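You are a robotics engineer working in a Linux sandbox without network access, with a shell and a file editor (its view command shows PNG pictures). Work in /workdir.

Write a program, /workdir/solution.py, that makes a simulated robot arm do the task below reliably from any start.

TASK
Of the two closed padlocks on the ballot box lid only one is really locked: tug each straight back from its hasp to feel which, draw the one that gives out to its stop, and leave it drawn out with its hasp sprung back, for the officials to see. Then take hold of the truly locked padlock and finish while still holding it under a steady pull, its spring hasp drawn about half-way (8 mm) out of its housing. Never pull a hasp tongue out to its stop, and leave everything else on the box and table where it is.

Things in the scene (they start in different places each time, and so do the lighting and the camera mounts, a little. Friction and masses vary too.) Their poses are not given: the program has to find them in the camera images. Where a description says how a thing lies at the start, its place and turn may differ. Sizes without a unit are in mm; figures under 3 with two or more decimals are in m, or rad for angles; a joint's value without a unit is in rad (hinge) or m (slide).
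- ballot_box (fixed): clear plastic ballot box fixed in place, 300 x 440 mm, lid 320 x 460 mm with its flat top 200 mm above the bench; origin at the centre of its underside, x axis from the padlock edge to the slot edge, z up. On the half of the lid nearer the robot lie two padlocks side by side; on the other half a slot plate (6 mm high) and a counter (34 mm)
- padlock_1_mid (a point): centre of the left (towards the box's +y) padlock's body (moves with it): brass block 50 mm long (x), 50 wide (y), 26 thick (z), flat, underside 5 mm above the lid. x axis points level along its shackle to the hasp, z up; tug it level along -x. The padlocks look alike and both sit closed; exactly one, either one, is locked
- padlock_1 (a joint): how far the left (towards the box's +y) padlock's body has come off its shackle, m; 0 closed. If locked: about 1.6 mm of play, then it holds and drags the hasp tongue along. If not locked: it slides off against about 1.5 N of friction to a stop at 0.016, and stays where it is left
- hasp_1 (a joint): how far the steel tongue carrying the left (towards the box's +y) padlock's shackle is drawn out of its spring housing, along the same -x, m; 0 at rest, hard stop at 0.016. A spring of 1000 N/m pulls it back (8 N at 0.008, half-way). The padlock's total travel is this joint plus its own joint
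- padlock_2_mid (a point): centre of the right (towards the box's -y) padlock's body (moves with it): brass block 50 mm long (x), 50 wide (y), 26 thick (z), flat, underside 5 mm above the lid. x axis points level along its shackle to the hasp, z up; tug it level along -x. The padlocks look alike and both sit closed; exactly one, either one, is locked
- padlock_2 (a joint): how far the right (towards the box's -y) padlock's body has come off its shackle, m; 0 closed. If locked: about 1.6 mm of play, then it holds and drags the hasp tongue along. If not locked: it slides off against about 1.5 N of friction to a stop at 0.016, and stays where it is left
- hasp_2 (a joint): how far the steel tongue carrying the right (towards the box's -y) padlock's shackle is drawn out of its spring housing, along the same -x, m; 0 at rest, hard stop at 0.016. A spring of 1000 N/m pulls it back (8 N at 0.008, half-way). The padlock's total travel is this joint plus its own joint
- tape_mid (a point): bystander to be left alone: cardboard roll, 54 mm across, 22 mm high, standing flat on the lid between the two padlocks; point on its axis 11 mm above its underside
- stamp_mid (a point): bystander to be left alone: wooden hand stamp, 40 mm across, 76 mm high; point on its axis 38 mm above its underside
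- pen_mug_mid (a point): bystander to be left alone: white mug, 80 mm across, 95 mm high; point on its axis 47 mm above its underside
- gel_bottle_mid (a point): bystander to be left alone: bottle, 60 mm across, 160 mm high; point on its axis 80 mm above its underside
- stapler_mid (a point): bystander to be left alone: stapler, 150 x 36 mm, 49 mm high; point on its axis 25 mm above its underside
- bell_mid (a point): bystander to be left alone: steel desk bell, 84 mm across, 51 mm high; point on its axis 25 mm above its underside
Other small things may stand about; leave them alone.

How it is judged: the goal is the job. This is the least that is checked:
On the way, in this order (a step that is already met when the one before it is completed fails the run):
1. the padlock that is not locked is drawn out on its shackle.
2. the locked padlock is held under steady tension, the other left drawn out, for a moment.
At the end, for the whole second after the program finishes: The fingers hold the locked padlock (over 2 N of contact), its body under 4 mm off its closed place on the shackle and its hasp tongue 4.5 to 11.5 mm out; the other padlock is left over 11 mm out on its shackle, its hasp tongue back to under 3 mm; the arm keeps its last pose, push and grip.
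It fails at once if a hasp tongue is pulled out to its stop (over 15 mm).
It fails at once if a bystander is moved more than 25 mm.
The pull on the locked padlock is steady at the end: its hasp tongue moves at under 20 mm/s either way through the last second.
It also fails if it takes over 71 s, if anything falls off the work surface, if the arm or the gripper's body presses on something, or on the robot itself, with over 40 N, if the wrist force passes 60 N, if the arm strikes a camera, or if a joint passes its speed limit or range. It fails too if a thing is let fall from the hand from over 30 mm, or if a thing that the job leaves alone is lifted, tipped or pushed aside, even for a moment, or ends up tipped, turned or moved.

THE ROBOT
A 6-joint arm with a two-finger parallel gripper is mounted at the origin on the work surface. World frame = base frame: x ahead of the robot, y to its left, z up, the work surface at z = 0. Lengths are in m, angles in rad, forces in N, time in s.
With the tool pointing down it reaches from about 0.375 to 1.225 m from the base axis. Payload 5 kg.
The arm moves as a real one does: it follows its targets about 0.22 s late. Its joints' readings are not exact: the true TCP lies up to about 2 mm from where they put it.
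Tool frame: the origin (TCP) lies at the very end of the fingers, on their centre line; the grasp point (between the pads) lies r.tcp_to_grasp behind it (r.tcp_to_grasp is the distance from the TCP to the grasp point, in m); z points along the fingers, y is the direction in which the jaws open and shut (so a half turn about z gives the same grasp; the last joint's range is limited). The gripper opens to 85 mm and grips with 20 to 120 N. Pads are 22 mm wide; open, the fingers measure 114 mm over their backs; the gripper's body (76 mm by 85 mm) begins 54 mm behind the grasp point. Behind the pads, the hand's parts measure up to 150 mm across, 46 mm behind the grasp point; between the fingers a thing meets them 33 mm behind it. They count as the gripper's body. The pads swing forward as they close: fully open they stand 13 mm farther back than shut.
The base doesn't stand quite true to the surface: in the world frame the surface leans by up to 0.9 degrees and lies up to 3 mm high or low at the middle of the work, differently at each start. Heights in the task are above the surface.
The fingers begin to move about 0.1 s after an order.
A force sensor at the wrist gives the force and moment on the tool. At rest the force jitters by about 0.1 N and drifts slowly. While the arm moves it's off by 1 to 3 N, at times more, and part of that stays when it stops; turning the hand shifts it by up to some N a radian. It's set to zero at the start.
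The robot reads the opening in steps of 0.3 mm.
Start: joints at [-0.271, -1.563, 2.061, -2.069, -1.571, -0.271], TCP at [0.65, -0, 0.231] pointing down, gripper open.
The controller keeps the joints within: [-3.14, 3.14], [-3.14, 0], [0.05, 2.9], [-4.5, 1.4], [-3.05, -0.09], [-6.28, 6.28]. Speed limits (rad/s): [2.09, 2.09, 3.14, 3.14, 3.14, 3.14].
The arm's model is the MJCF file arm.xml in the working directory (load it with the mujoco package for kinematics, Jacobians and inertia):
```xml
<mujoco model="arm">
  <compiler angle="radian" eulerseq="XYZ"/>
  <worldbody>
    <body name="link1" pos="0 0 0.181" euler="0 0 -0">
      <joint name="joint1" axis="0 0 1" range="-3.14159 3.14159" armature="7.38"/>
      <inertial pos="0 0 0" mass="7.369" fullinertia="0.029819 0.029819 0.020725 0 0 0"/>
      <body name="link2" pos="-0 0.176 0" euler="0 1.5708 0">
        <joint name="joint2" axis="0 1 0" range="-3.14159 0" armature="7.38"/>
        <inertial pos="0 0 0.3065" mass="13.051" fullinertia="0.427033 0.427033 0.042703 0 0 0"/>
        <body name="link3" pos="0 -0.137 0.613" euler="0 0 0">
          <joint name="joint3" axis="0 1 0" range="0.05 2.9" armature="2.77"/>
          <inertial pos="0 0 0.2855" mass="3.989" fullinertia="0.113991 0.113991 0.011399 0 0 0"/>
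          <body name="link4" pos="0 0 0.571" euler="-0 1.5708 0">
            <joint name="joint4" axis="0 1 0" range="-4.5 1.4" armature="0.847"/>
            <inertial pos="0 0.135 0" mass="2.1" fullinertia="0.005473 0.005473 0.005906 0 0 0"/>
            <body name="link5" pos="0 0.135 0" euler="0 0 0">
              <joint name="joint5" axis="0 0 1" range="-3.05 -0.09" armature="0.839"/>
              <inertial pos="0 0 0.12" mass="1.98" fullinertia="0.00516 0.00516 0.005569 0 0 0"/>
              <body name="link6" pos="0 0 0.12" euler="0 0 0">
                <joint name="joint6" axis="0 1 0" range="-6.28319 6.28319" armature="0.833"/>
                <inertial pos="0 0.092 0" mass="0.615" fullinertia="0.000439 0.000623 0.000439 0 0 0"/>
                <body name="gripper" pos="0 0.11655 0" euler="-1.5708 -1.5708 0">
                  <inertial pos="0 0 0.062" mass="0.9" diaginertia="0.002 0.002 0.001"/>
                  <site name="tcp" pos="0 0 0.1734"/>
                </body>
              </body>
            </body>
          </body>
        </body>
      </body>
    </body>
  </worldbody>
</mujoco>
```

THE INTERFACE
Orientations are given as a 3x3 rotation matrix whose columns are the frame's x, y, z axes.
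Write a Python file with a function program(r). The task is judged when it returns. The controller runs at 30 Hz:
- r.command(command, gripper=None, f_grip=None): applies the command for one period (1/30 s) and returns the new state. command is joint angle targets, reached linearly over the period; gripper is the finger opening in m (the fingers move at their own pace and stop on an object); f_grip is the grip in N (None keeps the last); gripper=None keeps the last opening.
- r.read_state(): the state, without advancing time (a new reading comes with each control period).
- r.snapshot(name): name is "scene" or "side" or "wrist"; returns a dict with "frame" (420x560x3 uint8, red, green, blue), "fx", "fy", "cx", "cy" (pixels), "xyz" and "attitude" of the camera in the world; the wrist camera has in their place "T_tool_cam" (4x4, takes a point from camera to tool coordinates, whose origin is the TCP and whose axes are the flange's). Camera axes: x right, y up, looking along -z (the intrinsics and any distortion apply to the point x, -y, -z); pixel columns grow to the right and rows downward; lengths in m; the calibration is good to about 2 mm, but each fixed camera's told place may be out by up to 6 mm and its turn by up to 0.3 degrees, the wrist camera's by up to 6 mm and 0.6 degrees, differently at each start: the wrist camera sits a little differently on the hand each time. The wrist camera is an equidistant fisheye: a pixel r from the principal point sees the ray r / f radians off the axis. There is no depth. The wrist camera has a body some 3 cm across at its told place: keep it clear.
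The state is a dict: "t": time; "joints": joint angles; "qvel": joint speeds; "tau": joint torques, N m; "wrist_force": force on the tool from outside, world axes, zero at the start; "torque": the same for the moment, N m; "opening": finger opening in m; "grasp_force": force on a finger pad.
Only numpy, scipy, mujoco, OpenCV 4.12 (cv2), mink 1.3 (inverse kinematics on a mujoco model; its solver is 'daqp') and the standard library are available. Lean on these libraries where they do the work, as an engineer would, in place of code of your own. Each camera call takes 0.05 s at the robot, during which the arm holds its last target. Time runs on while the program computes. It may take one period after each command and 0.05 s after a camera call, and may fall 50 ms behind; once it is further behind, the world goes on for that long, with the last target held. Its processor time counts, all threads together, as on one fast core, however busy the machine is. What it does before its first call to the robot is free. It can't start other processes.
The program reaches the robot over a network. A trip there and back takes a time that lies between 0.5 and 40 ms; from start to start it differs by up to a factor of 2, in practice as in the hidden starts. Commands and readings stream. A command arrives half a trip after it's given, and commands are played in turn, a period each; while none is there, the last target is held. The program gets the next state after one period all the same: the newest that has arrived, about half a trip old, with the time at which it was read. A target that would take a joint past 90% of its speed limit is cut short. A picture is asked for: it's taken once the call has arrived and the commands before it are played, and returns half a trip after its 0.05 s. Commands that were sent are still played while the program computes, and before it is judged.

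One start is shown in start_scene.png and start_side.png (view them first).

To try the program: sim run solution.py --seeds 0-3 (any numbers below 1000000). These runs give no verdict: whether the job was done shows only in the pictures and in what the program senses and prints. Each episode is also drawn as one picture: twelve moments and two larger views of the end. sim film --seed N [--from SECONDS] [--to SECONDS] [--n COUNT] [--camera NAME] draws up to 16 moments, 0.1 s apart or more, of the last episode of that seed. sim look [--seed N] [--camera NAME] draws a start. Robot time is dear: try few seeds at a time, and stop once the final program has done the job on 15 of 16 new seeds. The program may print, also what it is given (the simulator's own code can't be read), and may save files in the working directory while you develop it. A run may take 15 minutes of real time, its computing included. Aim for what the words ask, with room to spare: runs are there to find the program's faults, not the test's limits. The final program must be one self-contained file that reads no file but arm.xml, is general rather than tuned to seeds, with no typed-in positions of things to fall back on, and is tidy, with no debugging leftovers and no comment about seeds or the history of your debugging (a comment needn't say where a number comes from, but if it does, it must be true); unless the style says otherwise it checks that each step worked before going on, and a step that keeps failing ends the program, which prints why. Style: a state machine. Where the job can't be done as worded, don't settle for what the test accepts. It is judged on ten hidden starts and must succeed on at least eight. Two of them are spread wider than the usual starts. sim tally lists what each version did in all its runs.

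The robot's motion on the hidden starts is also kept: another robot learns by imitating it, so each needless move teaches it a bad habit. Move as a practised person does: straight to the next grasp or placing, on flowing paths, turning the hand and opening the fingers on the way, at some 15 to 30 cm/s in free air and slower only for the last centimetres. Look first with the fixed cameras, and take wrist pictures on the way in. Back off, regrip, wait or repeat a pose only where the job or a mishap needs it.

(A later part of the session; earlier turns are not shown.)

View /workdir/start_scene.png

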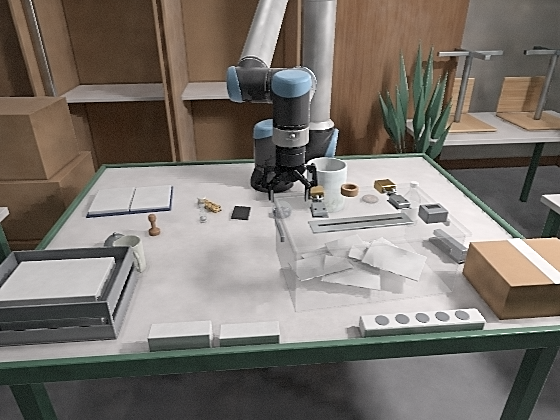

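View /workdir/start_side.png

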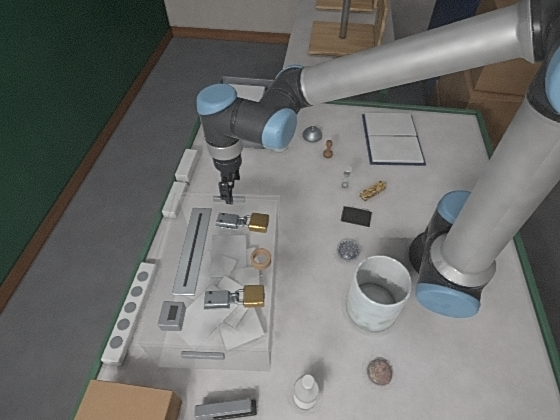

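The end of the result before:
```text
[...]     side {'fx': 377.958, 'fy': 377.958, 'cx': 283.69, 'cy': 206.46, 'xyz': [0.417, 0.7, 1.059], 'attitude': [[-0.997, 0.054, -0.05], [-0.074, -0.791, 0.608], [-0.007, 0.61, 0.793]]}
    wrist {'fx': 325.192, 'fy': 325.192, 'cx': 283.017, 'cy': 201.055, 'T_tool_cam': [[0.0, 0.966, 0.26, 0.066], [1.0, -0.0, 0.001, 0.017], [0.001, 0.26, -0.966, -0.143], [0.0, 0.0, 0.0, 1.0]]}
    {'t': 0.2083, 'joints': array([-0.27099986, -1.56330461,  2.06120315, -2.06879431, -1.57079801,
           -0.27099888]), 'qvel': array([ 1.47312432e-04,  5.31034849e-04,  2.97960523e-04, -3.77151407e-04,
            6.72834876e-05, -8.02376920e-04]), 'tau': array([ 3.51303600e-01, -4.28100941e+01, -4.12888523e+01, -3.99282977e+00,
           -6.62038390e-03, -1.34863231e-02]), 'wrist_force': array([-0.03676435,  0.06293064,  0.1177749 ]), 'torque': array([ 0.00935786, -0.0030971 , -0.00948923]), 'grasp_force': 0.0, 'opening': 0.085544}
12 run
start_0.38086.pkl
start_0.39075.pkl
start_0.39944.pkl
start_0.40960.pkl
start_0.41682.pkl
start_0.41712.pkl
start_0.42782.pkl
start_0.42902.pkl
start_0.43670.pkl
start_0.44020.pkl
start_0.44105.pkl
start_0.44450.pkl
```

```bash
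cd /workdir; cat > m1.py <<'E'
import pickle,glob,cv2,numpy as np
ks="41682 42902 40960 38086 44105 39944 42782 39075 43670 44020 44450 41712".split()
D=[pickle.load(open(f"data/start_0.{k}.pkl","rb")) for k in ks]
def ortho(c,z,xs,ys):
    X,Y=np.meshgrid(xs,ys,indexing='ij'); P=np.stack([X,Y,X*0+z],-1)
    p=(P-np.array(c['xyz']))@np.array(c['attitude'])
    u=c['cx']+c['fx']*p[...,0]/-p[...,2]; v=c['cy']+c['fy']*p[...,1]/p[...,2]
    return cv2.remap(c['frame'],u.astype('f'),v.astype('f'),cv2.INTER_CUBIC)
def grid(L,n): return np.vstack([np.hstack(L[i:i+n]) for i in range(0,len(L),n)])[...,::-1]
if __name__=="__main__":
    cv2.imwrite('a.png',grid([d['side']['frame'][60:,60:460] for d in D],4))
    cv2.imwrite('b.png',grid([ortho(d['side'],.231,np.arange(.85,.4,-.001),np.arange(.4,-.2,-.001)) for d in D],3))
E
python m1.py
```

View /workdir/a.png

View /workdir/b.png

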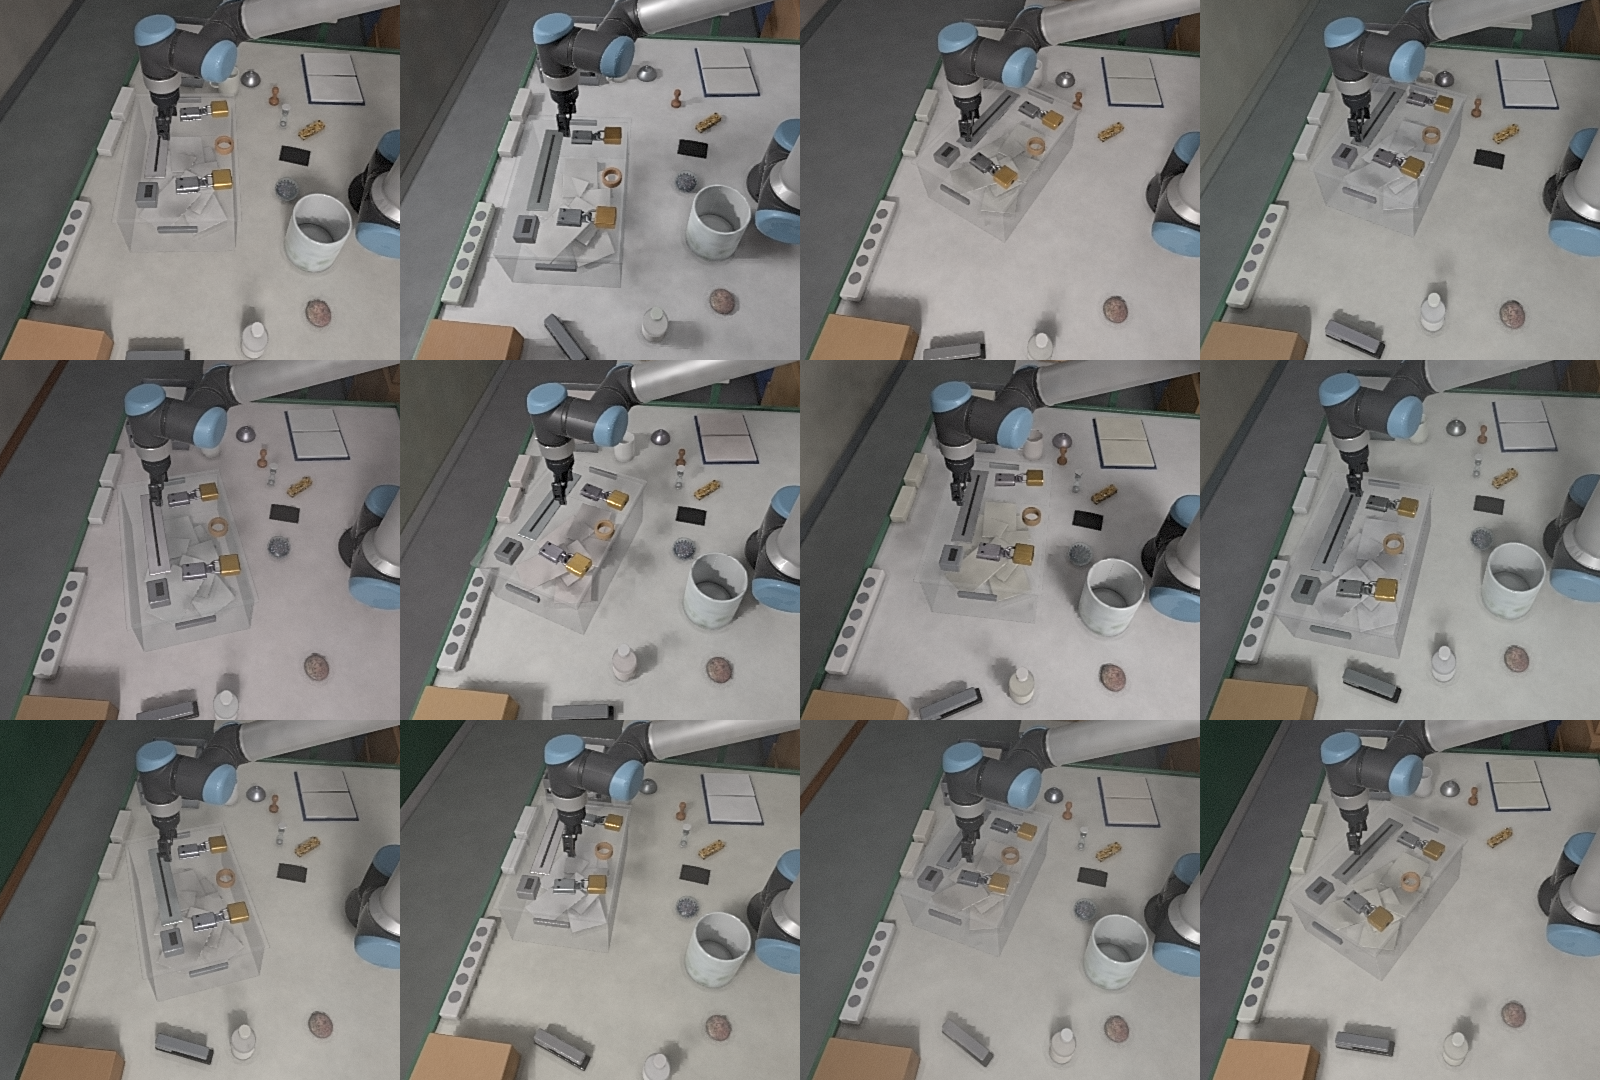

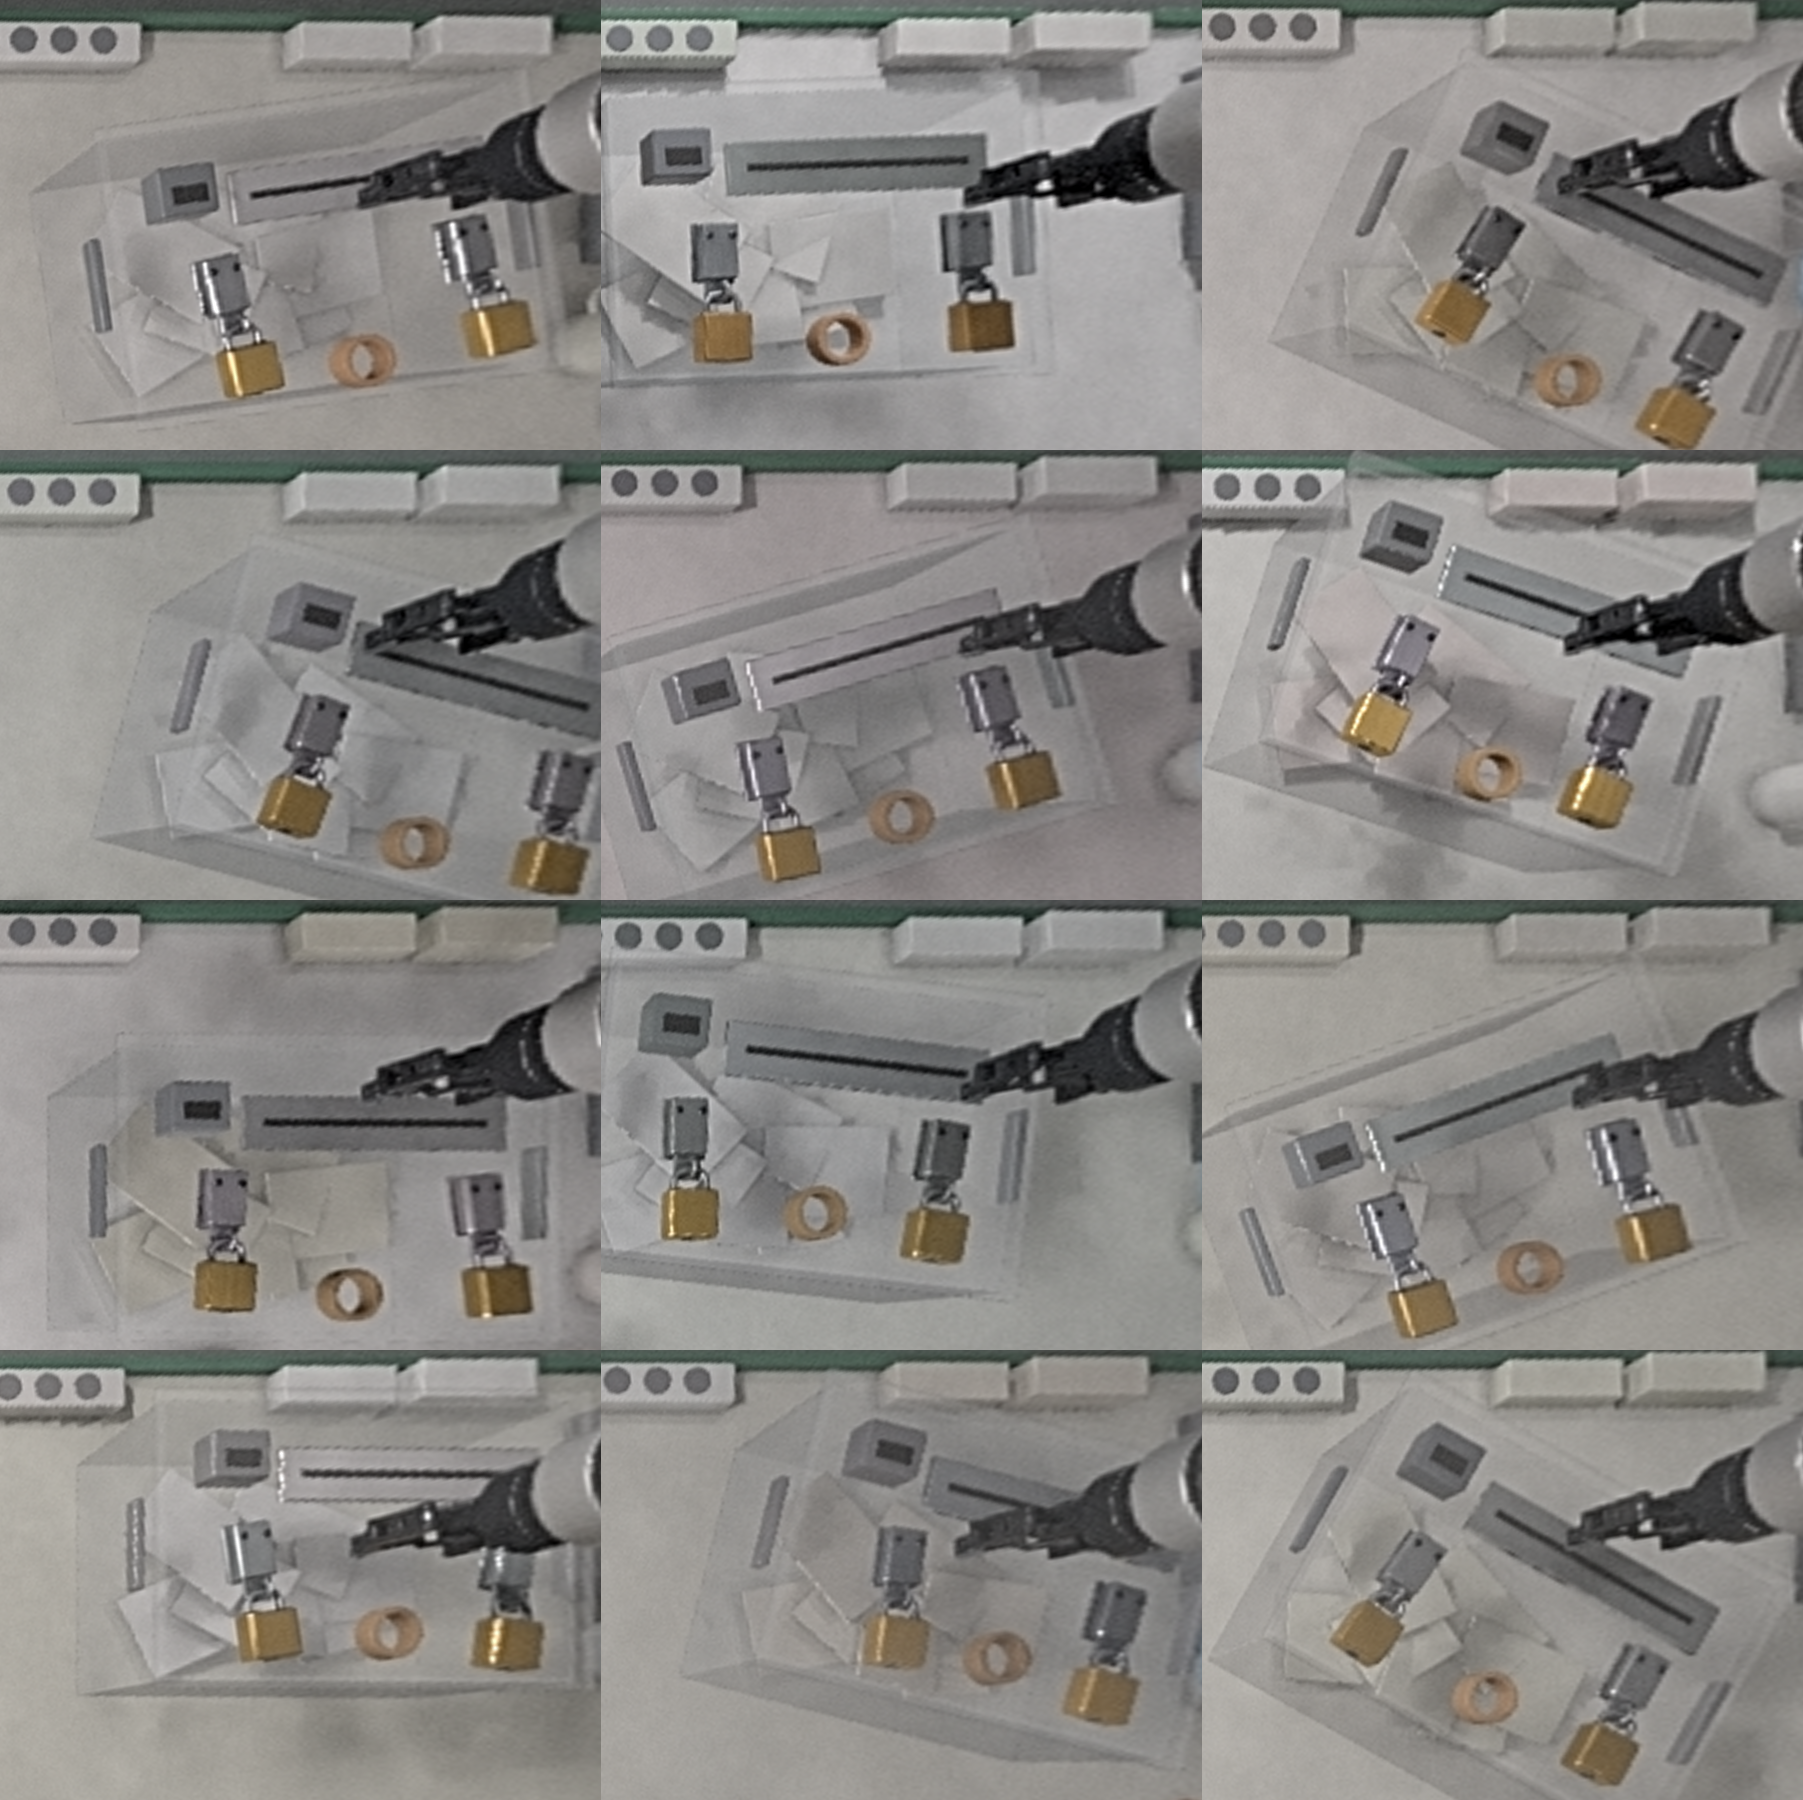

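```bash
cd /workdir; cat > m2.py <<'E'
from m1 import *
L=[]
for d in D:
    f=d['side']['frame']; h=cv2.cvtColor(cv2.GaussianBlur(f,(3,3),0),cv2.COLOR_RGB2HSV)
    m=cv2.inRange(h,(8,90,50),(35,255,255))
    n,l,s,c=cv2.connectedComponentsWithStats(m)
    print([(c[i].round().astype(int).tolist(),int(s[i,4]),np.median(h[l==i],0).astype(int).tolist()) for i in range(1,n) if s[i,4]>80 and 130<c[i,1]<340 and c[i,0]<420 and c[i,0]>150])
cv2.imwrite('a.png',grid([d['wrist']['frame'] for d in D],3))
print(D[0]['wrist']['T_tool_cam'],D[1]['wrist']['T_tool_cam'])
E
python m2.py
```

View /workdir/a.png

```text
[([279, 169], 210, [19, 121, 125]), ([372, 189], 187, [17, 108, 126]), ([282, 239], 306, [19, 121, 133])]
[([369, 182], 152, [18, 107, 115]), ([272, 195], 231, [17, 129, 92]), ([265, 277], 365, [17, 126, 130])]
[([312, 179], 230, [17, 125, 130]), ([371, 191], 160, [17, 109, 126]), ([265, 236], 299, [17, 129, 124])]
[([303, 164], 189, [19, 123, 96]), ([366, 193], 169, [18, 107, 123]), ([273, 227], 280, [19, 121, 109])]
[([359, 186], 106, [17, 102, 115]), ([269, 192], 202, [18, 110, 103]), ([289, 265], 299, [18, 111, 123])]
[([367, 189], 157, [18, 109, 124]), ([278, 200], 236, [19, 123, 140]), ([239, 265], 333, [19, 121, 164])]
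[([294, 177], 203, [19, 126, 96]), ([364, 194], 165, [17, 109, 89]), ([283, 254], 331, [19, 122, 120])]
[([267, 207], 233, [20, 111, 103]), ([246, 289], 376, [20, 123, 121])]
[([278, 184], 172, [18, 104, 109]), ([367, 186], 92, [17, 98, 123]), ([298, 252], 264, [18, 105, 130])]
[([273, 162], 164, [19, 109, 115]), ([371, 189], 121, [18, 101, 130]), ([257, 224], 247, [18, 109, 130])]
[([286, 172], 131, [18, 97, 119]), ([368, 191], 87, [18, 98, 122]), ([257, 224], 101, [18, 94, 127])]
[([360, 177], 117, [18, 102, 122]), ([293, 190], 180, [18, 100, 113]), ([240, 258], 232, [18, 100, 124])]
[[ 2.73419736e-04  9.65710003e-01  2.59623025e-01  6.59467645e-02]
 [ 9.99999750e-01 -4.33419301e-04  5.59032416e-04  1.66794319e-02]
 [ 6.52388826e-04  2.59622807e-01 -9.65709880e-01 -1.42806125e-01]
 [ 0.00000000e+00  0.00000000e+00  0.00000000e+00  1.00000000e+00]] [[ 2.73419736e-04  9.65710003e-01  2.59623025e-01  6.59467113e-02]
 [ 9.99999750e-01 -4.33419301e-04  5.59032416e-04  1.66807099e-02]
 [ 6.52388826e-04  2.59622807e-01 -9.65709880e-01 -1.42812631e-01]
 [ 0.00000000e+00  0.00000000e+00  0.00000000e+00  1.00000000e+00]]
```

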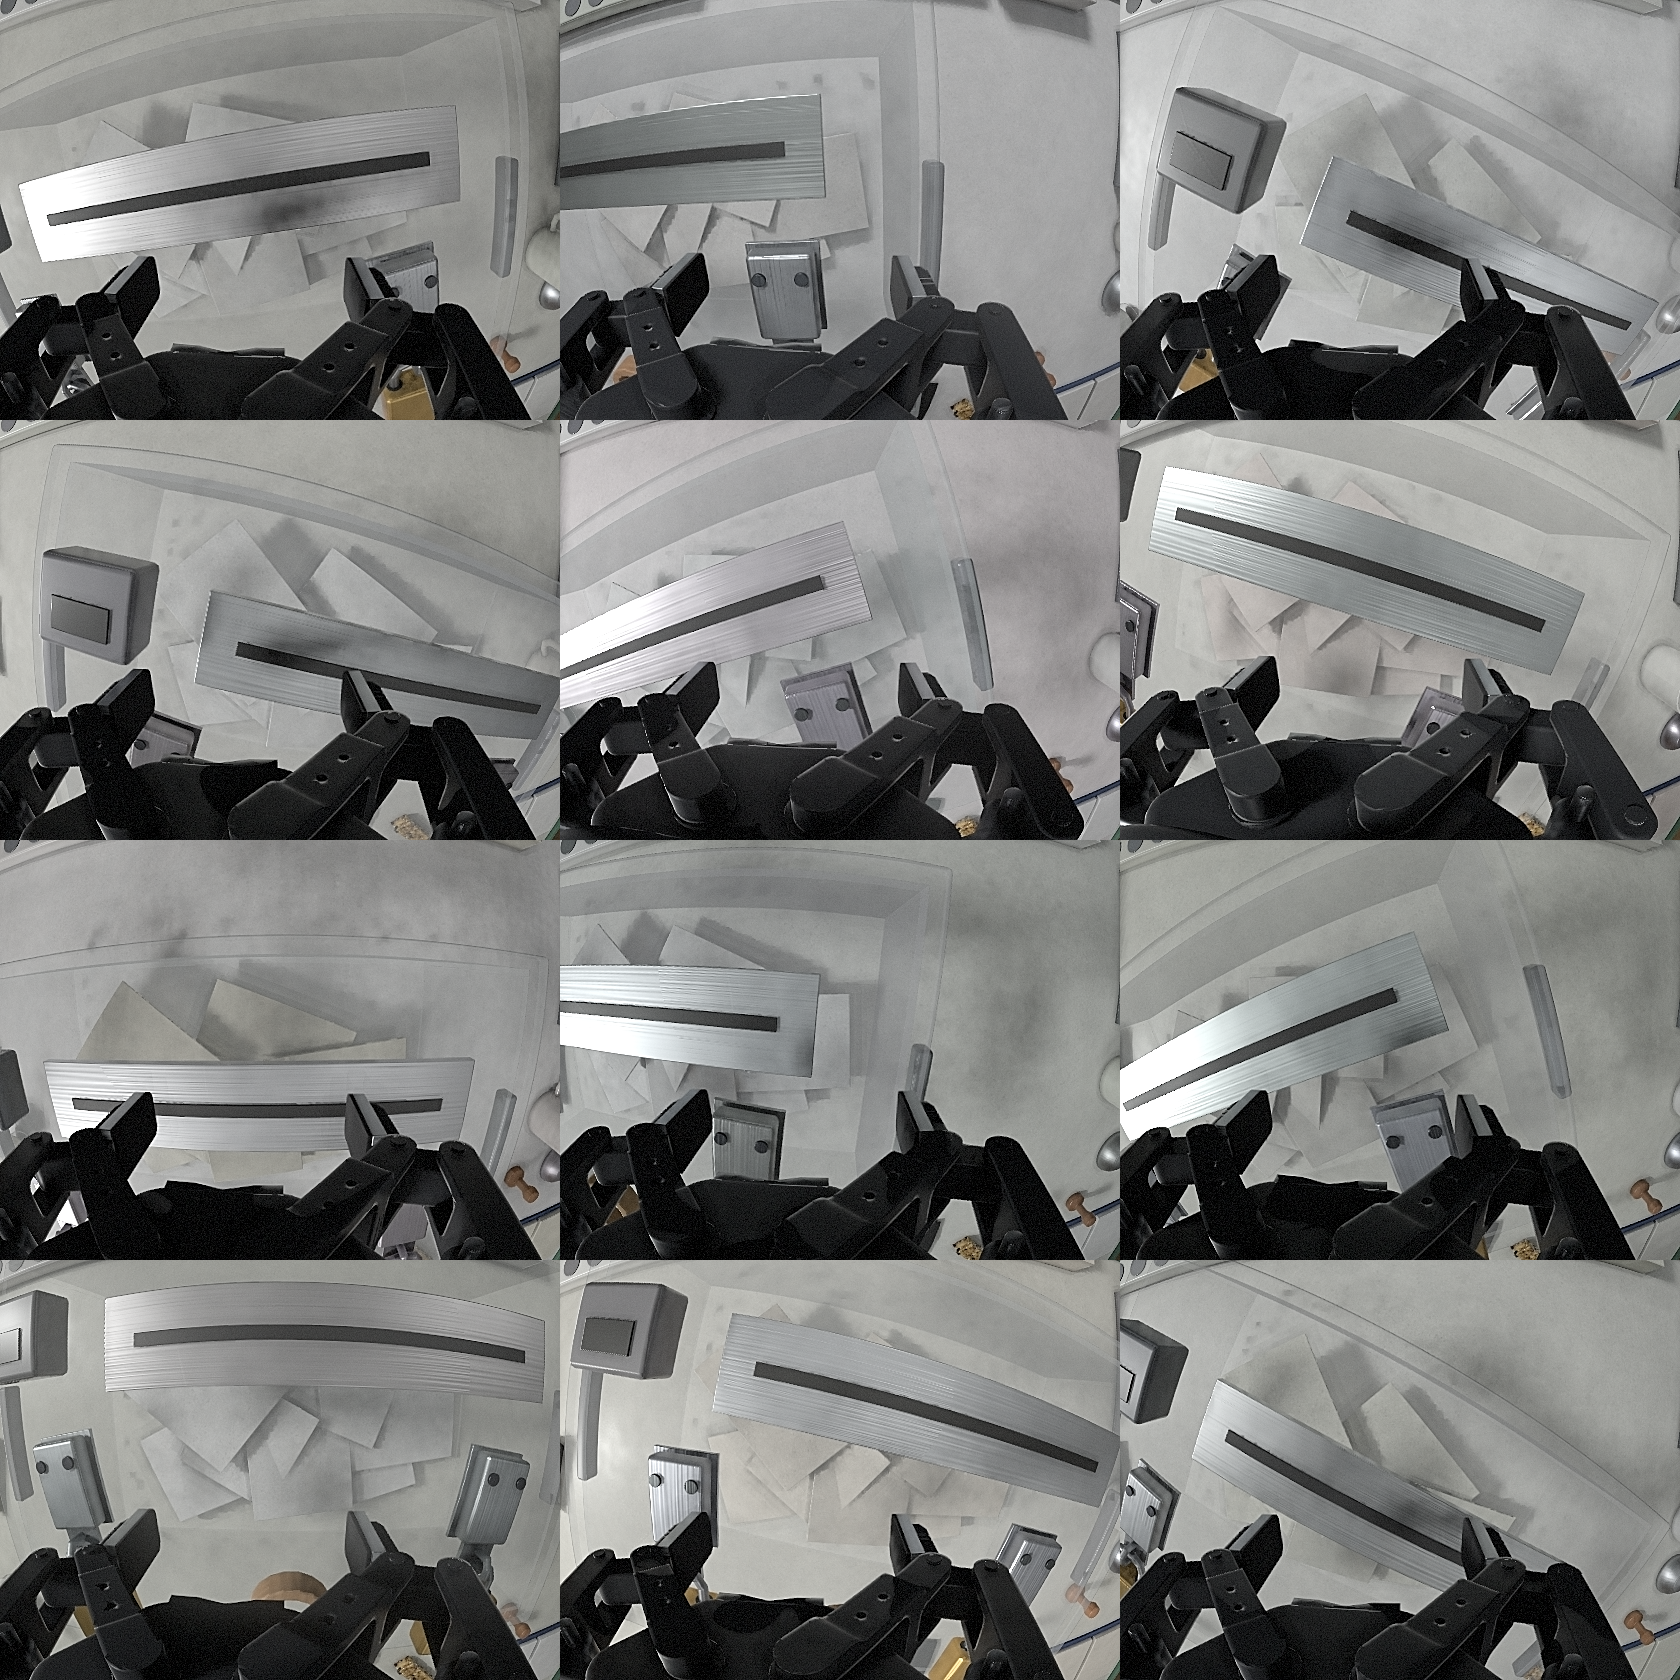

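```bash
cd /workdir; cat > m3.py <<'E'
from m1 import *
L=[]
for d in D:
    f=cv2.GaussianBlur(d['side']['frame'].astype('f'),(0,0),.8)
    f/=np.median(f[::4,::4]/(f[::4,::4].mean(2,keepdims=True)+1),axis=(0,1))
    R,G,B=f.transpose(2,0,1)
    y=(G-B)/(G+10); hue=(G-B)/np.maximum(R-B,1)
    m=((y>.15)&(hue>.3)&(hue<.9)).astype('u1')
    m=cv2.morphologyEx(m,cv2.MORPH_OPEN,np.ones((3,3)))
    n,l,s,c=cv2.connectedComponentsWithStats(m)
    print([(c[i].round().astype(int).tolist(),int(s[i,4]),round(float(np.median(y[l==i])),2),round(float(np.median(hue[l==i])),2)) for i in range(1,n) if s[i,4]>40 and 130<c[i,1]<390 and c[i,0]<420 and c[i,0]>150])
    o=np.dstack([np.clip(y*500,0,255)]*3).astype('u1')
    L.append(cv2.resize(o[140:320,200:400],None,fx=2,fy=2,interpolation=0))
cv2.imwrite('a.png',grid(L,4))
E
python m3.py
cat > probe.py <<'E'
import pickle, numpy as np, mujoco, cv2
from scipy.spatial.transform import Rotation as Ro
M=mujoco.MjModel.from_xml_path('arm.xml'); Dd=mujoco.MjData(M)
def fk(q):
    Dd.qpos[:]=q; mujoco.mj_kinematics(M,Dd); mujoco.mj_comPos(M,Dd); return Dd.site_xpos[0].copy(),Dd.site_xmat[0].reshape(3,3).copy()
def Rz(y): return Ro.from_euler('z',y).as_matrix()@np.diag([1,-1,-1.])
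def ik(q,p):
    q=q.copy();J=np.zeros((6,6))
    for _ in range(3):
        x,R=fk(q); mujoco.mj_jacSite(M,Dd,J[:3],J[3:],0)
        q+=np.linalg.solve(J,np.r_[p[:3]-x,Ro.from_matrix(Rz(p[3])@R.T).as_rotvec()])
    return q
def program(r):
    c=r.snapshot('side'); st=r.read_state(); q=st['joints']; print(fk(q))
    f=cv2.GaussianBlur(c['frame'].astype('f'),(0,0),.8); R,G,B=f.transpose(2,0,1)
    y=(G-B)/(G+10); hue=(G-B)/np.maximum(R-B,1)
    n,l,s,cc=cv2.connectedComponentsWithStats(((y>.18)&(hue>.5)&(hue<.9)).astype('u1'))
    P=[]
    for i in range(1,n):
        d=np.array(c['attitude'])@[(cc[i,0]-c['cx'])/c['fx'],-(cc[i,1]-c['cy'])/c['fy'],-1]; p=c['xyz']+d*(.218-c['xyz'][2])/d[2]
        if 180<s[i,4]<600 and .4<p[0]<.7 and abs(p[1])<.35: P.append(p)
    print(P); assert len(P)==2
    P.sort(key=lambda p:p[1]); v=P[1]-P[0]; yaw=np.arctan2(-v[0],v[1])
    cur=np.r_[fk(q)[0],0]; out=dict(side=c,P=P,yaw=yaw,pics=[(r.snapshot('wrist'),q)],log=[])
    def go(p,T):
        nonlocal cur,q
        p=np.array(p);n=int(T*30)
        for i in range(1,n+1):
            u=i/n;x=cur+(p-cur)*u*u*(3-2*u);q=ik(q,x); s=r.command(q); out['log'].append((x,fk(s['joints'])[0],s))
        cur=p
    go(cur+[0,0,.06,0],.5)
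    for p in P:
        for z,T in((.29,1.4),(.26,.4),(.235,.4)):
            go([p[0],p[1],z,yaw],T); go(cur,.5); out['pics'].append((r.snapshot('wrist'),r.read_state()['joints']))
        go(cur+[0,0,.05,0],.4)
    pickle.dump(out,open("data/probe_%.5f.pkl"%c['xyz'][0],'wb'))
E
python -c "
from probe import *
print(fk([-0.271, -1.563, 2.061, -2.069, -1.571, -0.271]))"
```

View /workdir/a.png

```text
[([279, 169], 247, 0.29, 0.64), ([371, 189], 231, 0.24, 0.6), ([282, 239], 362, 0.3, 0.64)]
[([368, 182], 208, 0.25, 0.6), ([272, 195], 254, 0.31, 0.57), ([265, 277], 411, 0.32, 0.58)]
[([312, 179], 265, 0.3, 0.61), ([371, 191], 211, 0.24, 0.6), ([297, 201], 47, 0.18, 0.5), ([296, 211], 56, 0.18, 0.51), ([265, 236], 348, 0.31, 0.61)]
[([303, 164], 215, 0.3, 0.62), ([366, 193], 221, 0.24, 0.6), ([272, 227], 318, 0.3, 0.62)]
[([359, 186], 189, 0.22, 0.61), ([268, 192], 254, 0.26, 0.63), ([289, 265], 372, 0.27, 0.66)]
[([367, 189], 208, 0.24, 0.61), ([277, 200], 292, 0.31, 0.64), ([263, 224], 58, 0.19, 0.5), ([264, 235], 60, 0.18, 0.52), ([239, 265], 401, 0.31, 0.65)]
[([294, 178], 240, 0.31, 0.64), ([364, 194], 206, 0.24, 0.59), ([292, 210], 48, 0.18, 0.53), ([290, 222], 53, 0.18, 0.53), ([283, 254], 384, 0.32, 0.65)]
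[([365, 178], 172, 0.2, 0.59), ([267, 207], 295, 0.28, 0.64), ([246, 290], 444, 0.32, 0.65)]
[([278, 184], 219, 0.23, 0.6), ([368, 186], 173, 0.19, 0.57), ([298, 252], 325, 0.24, 0.61)]
[([273, 162], 211, 0.25, 0.61), ([371, 189], 178, 0.21, 0.57), ([257, 224], 278, 0.25, 0.61)]
[([287, 172], 191, 0.21, 0.58), ([369, 191], 166, 0.2, 0.59), ([258, 223], 234, 0.2, 0.58)]
[([360, 177], 182, 0.21, 0.58), ([293, 190], 237, 0.23, 0.6), ([240, 258], 329, 0.23, 0.6)]
(array([ 6.50182213e-01, -1.14420415e-04,  2.31303845e-01]), array([[ 9.99999991e-01,  3.63596843e-06,  1.34639285e-04],
       [ 3.66996057e-06, -9.99999968e-01, -2.52468801e-04],
       [ 1.34638363e-04,  2.52469293e-04, -9.99999959e-01]]))
```

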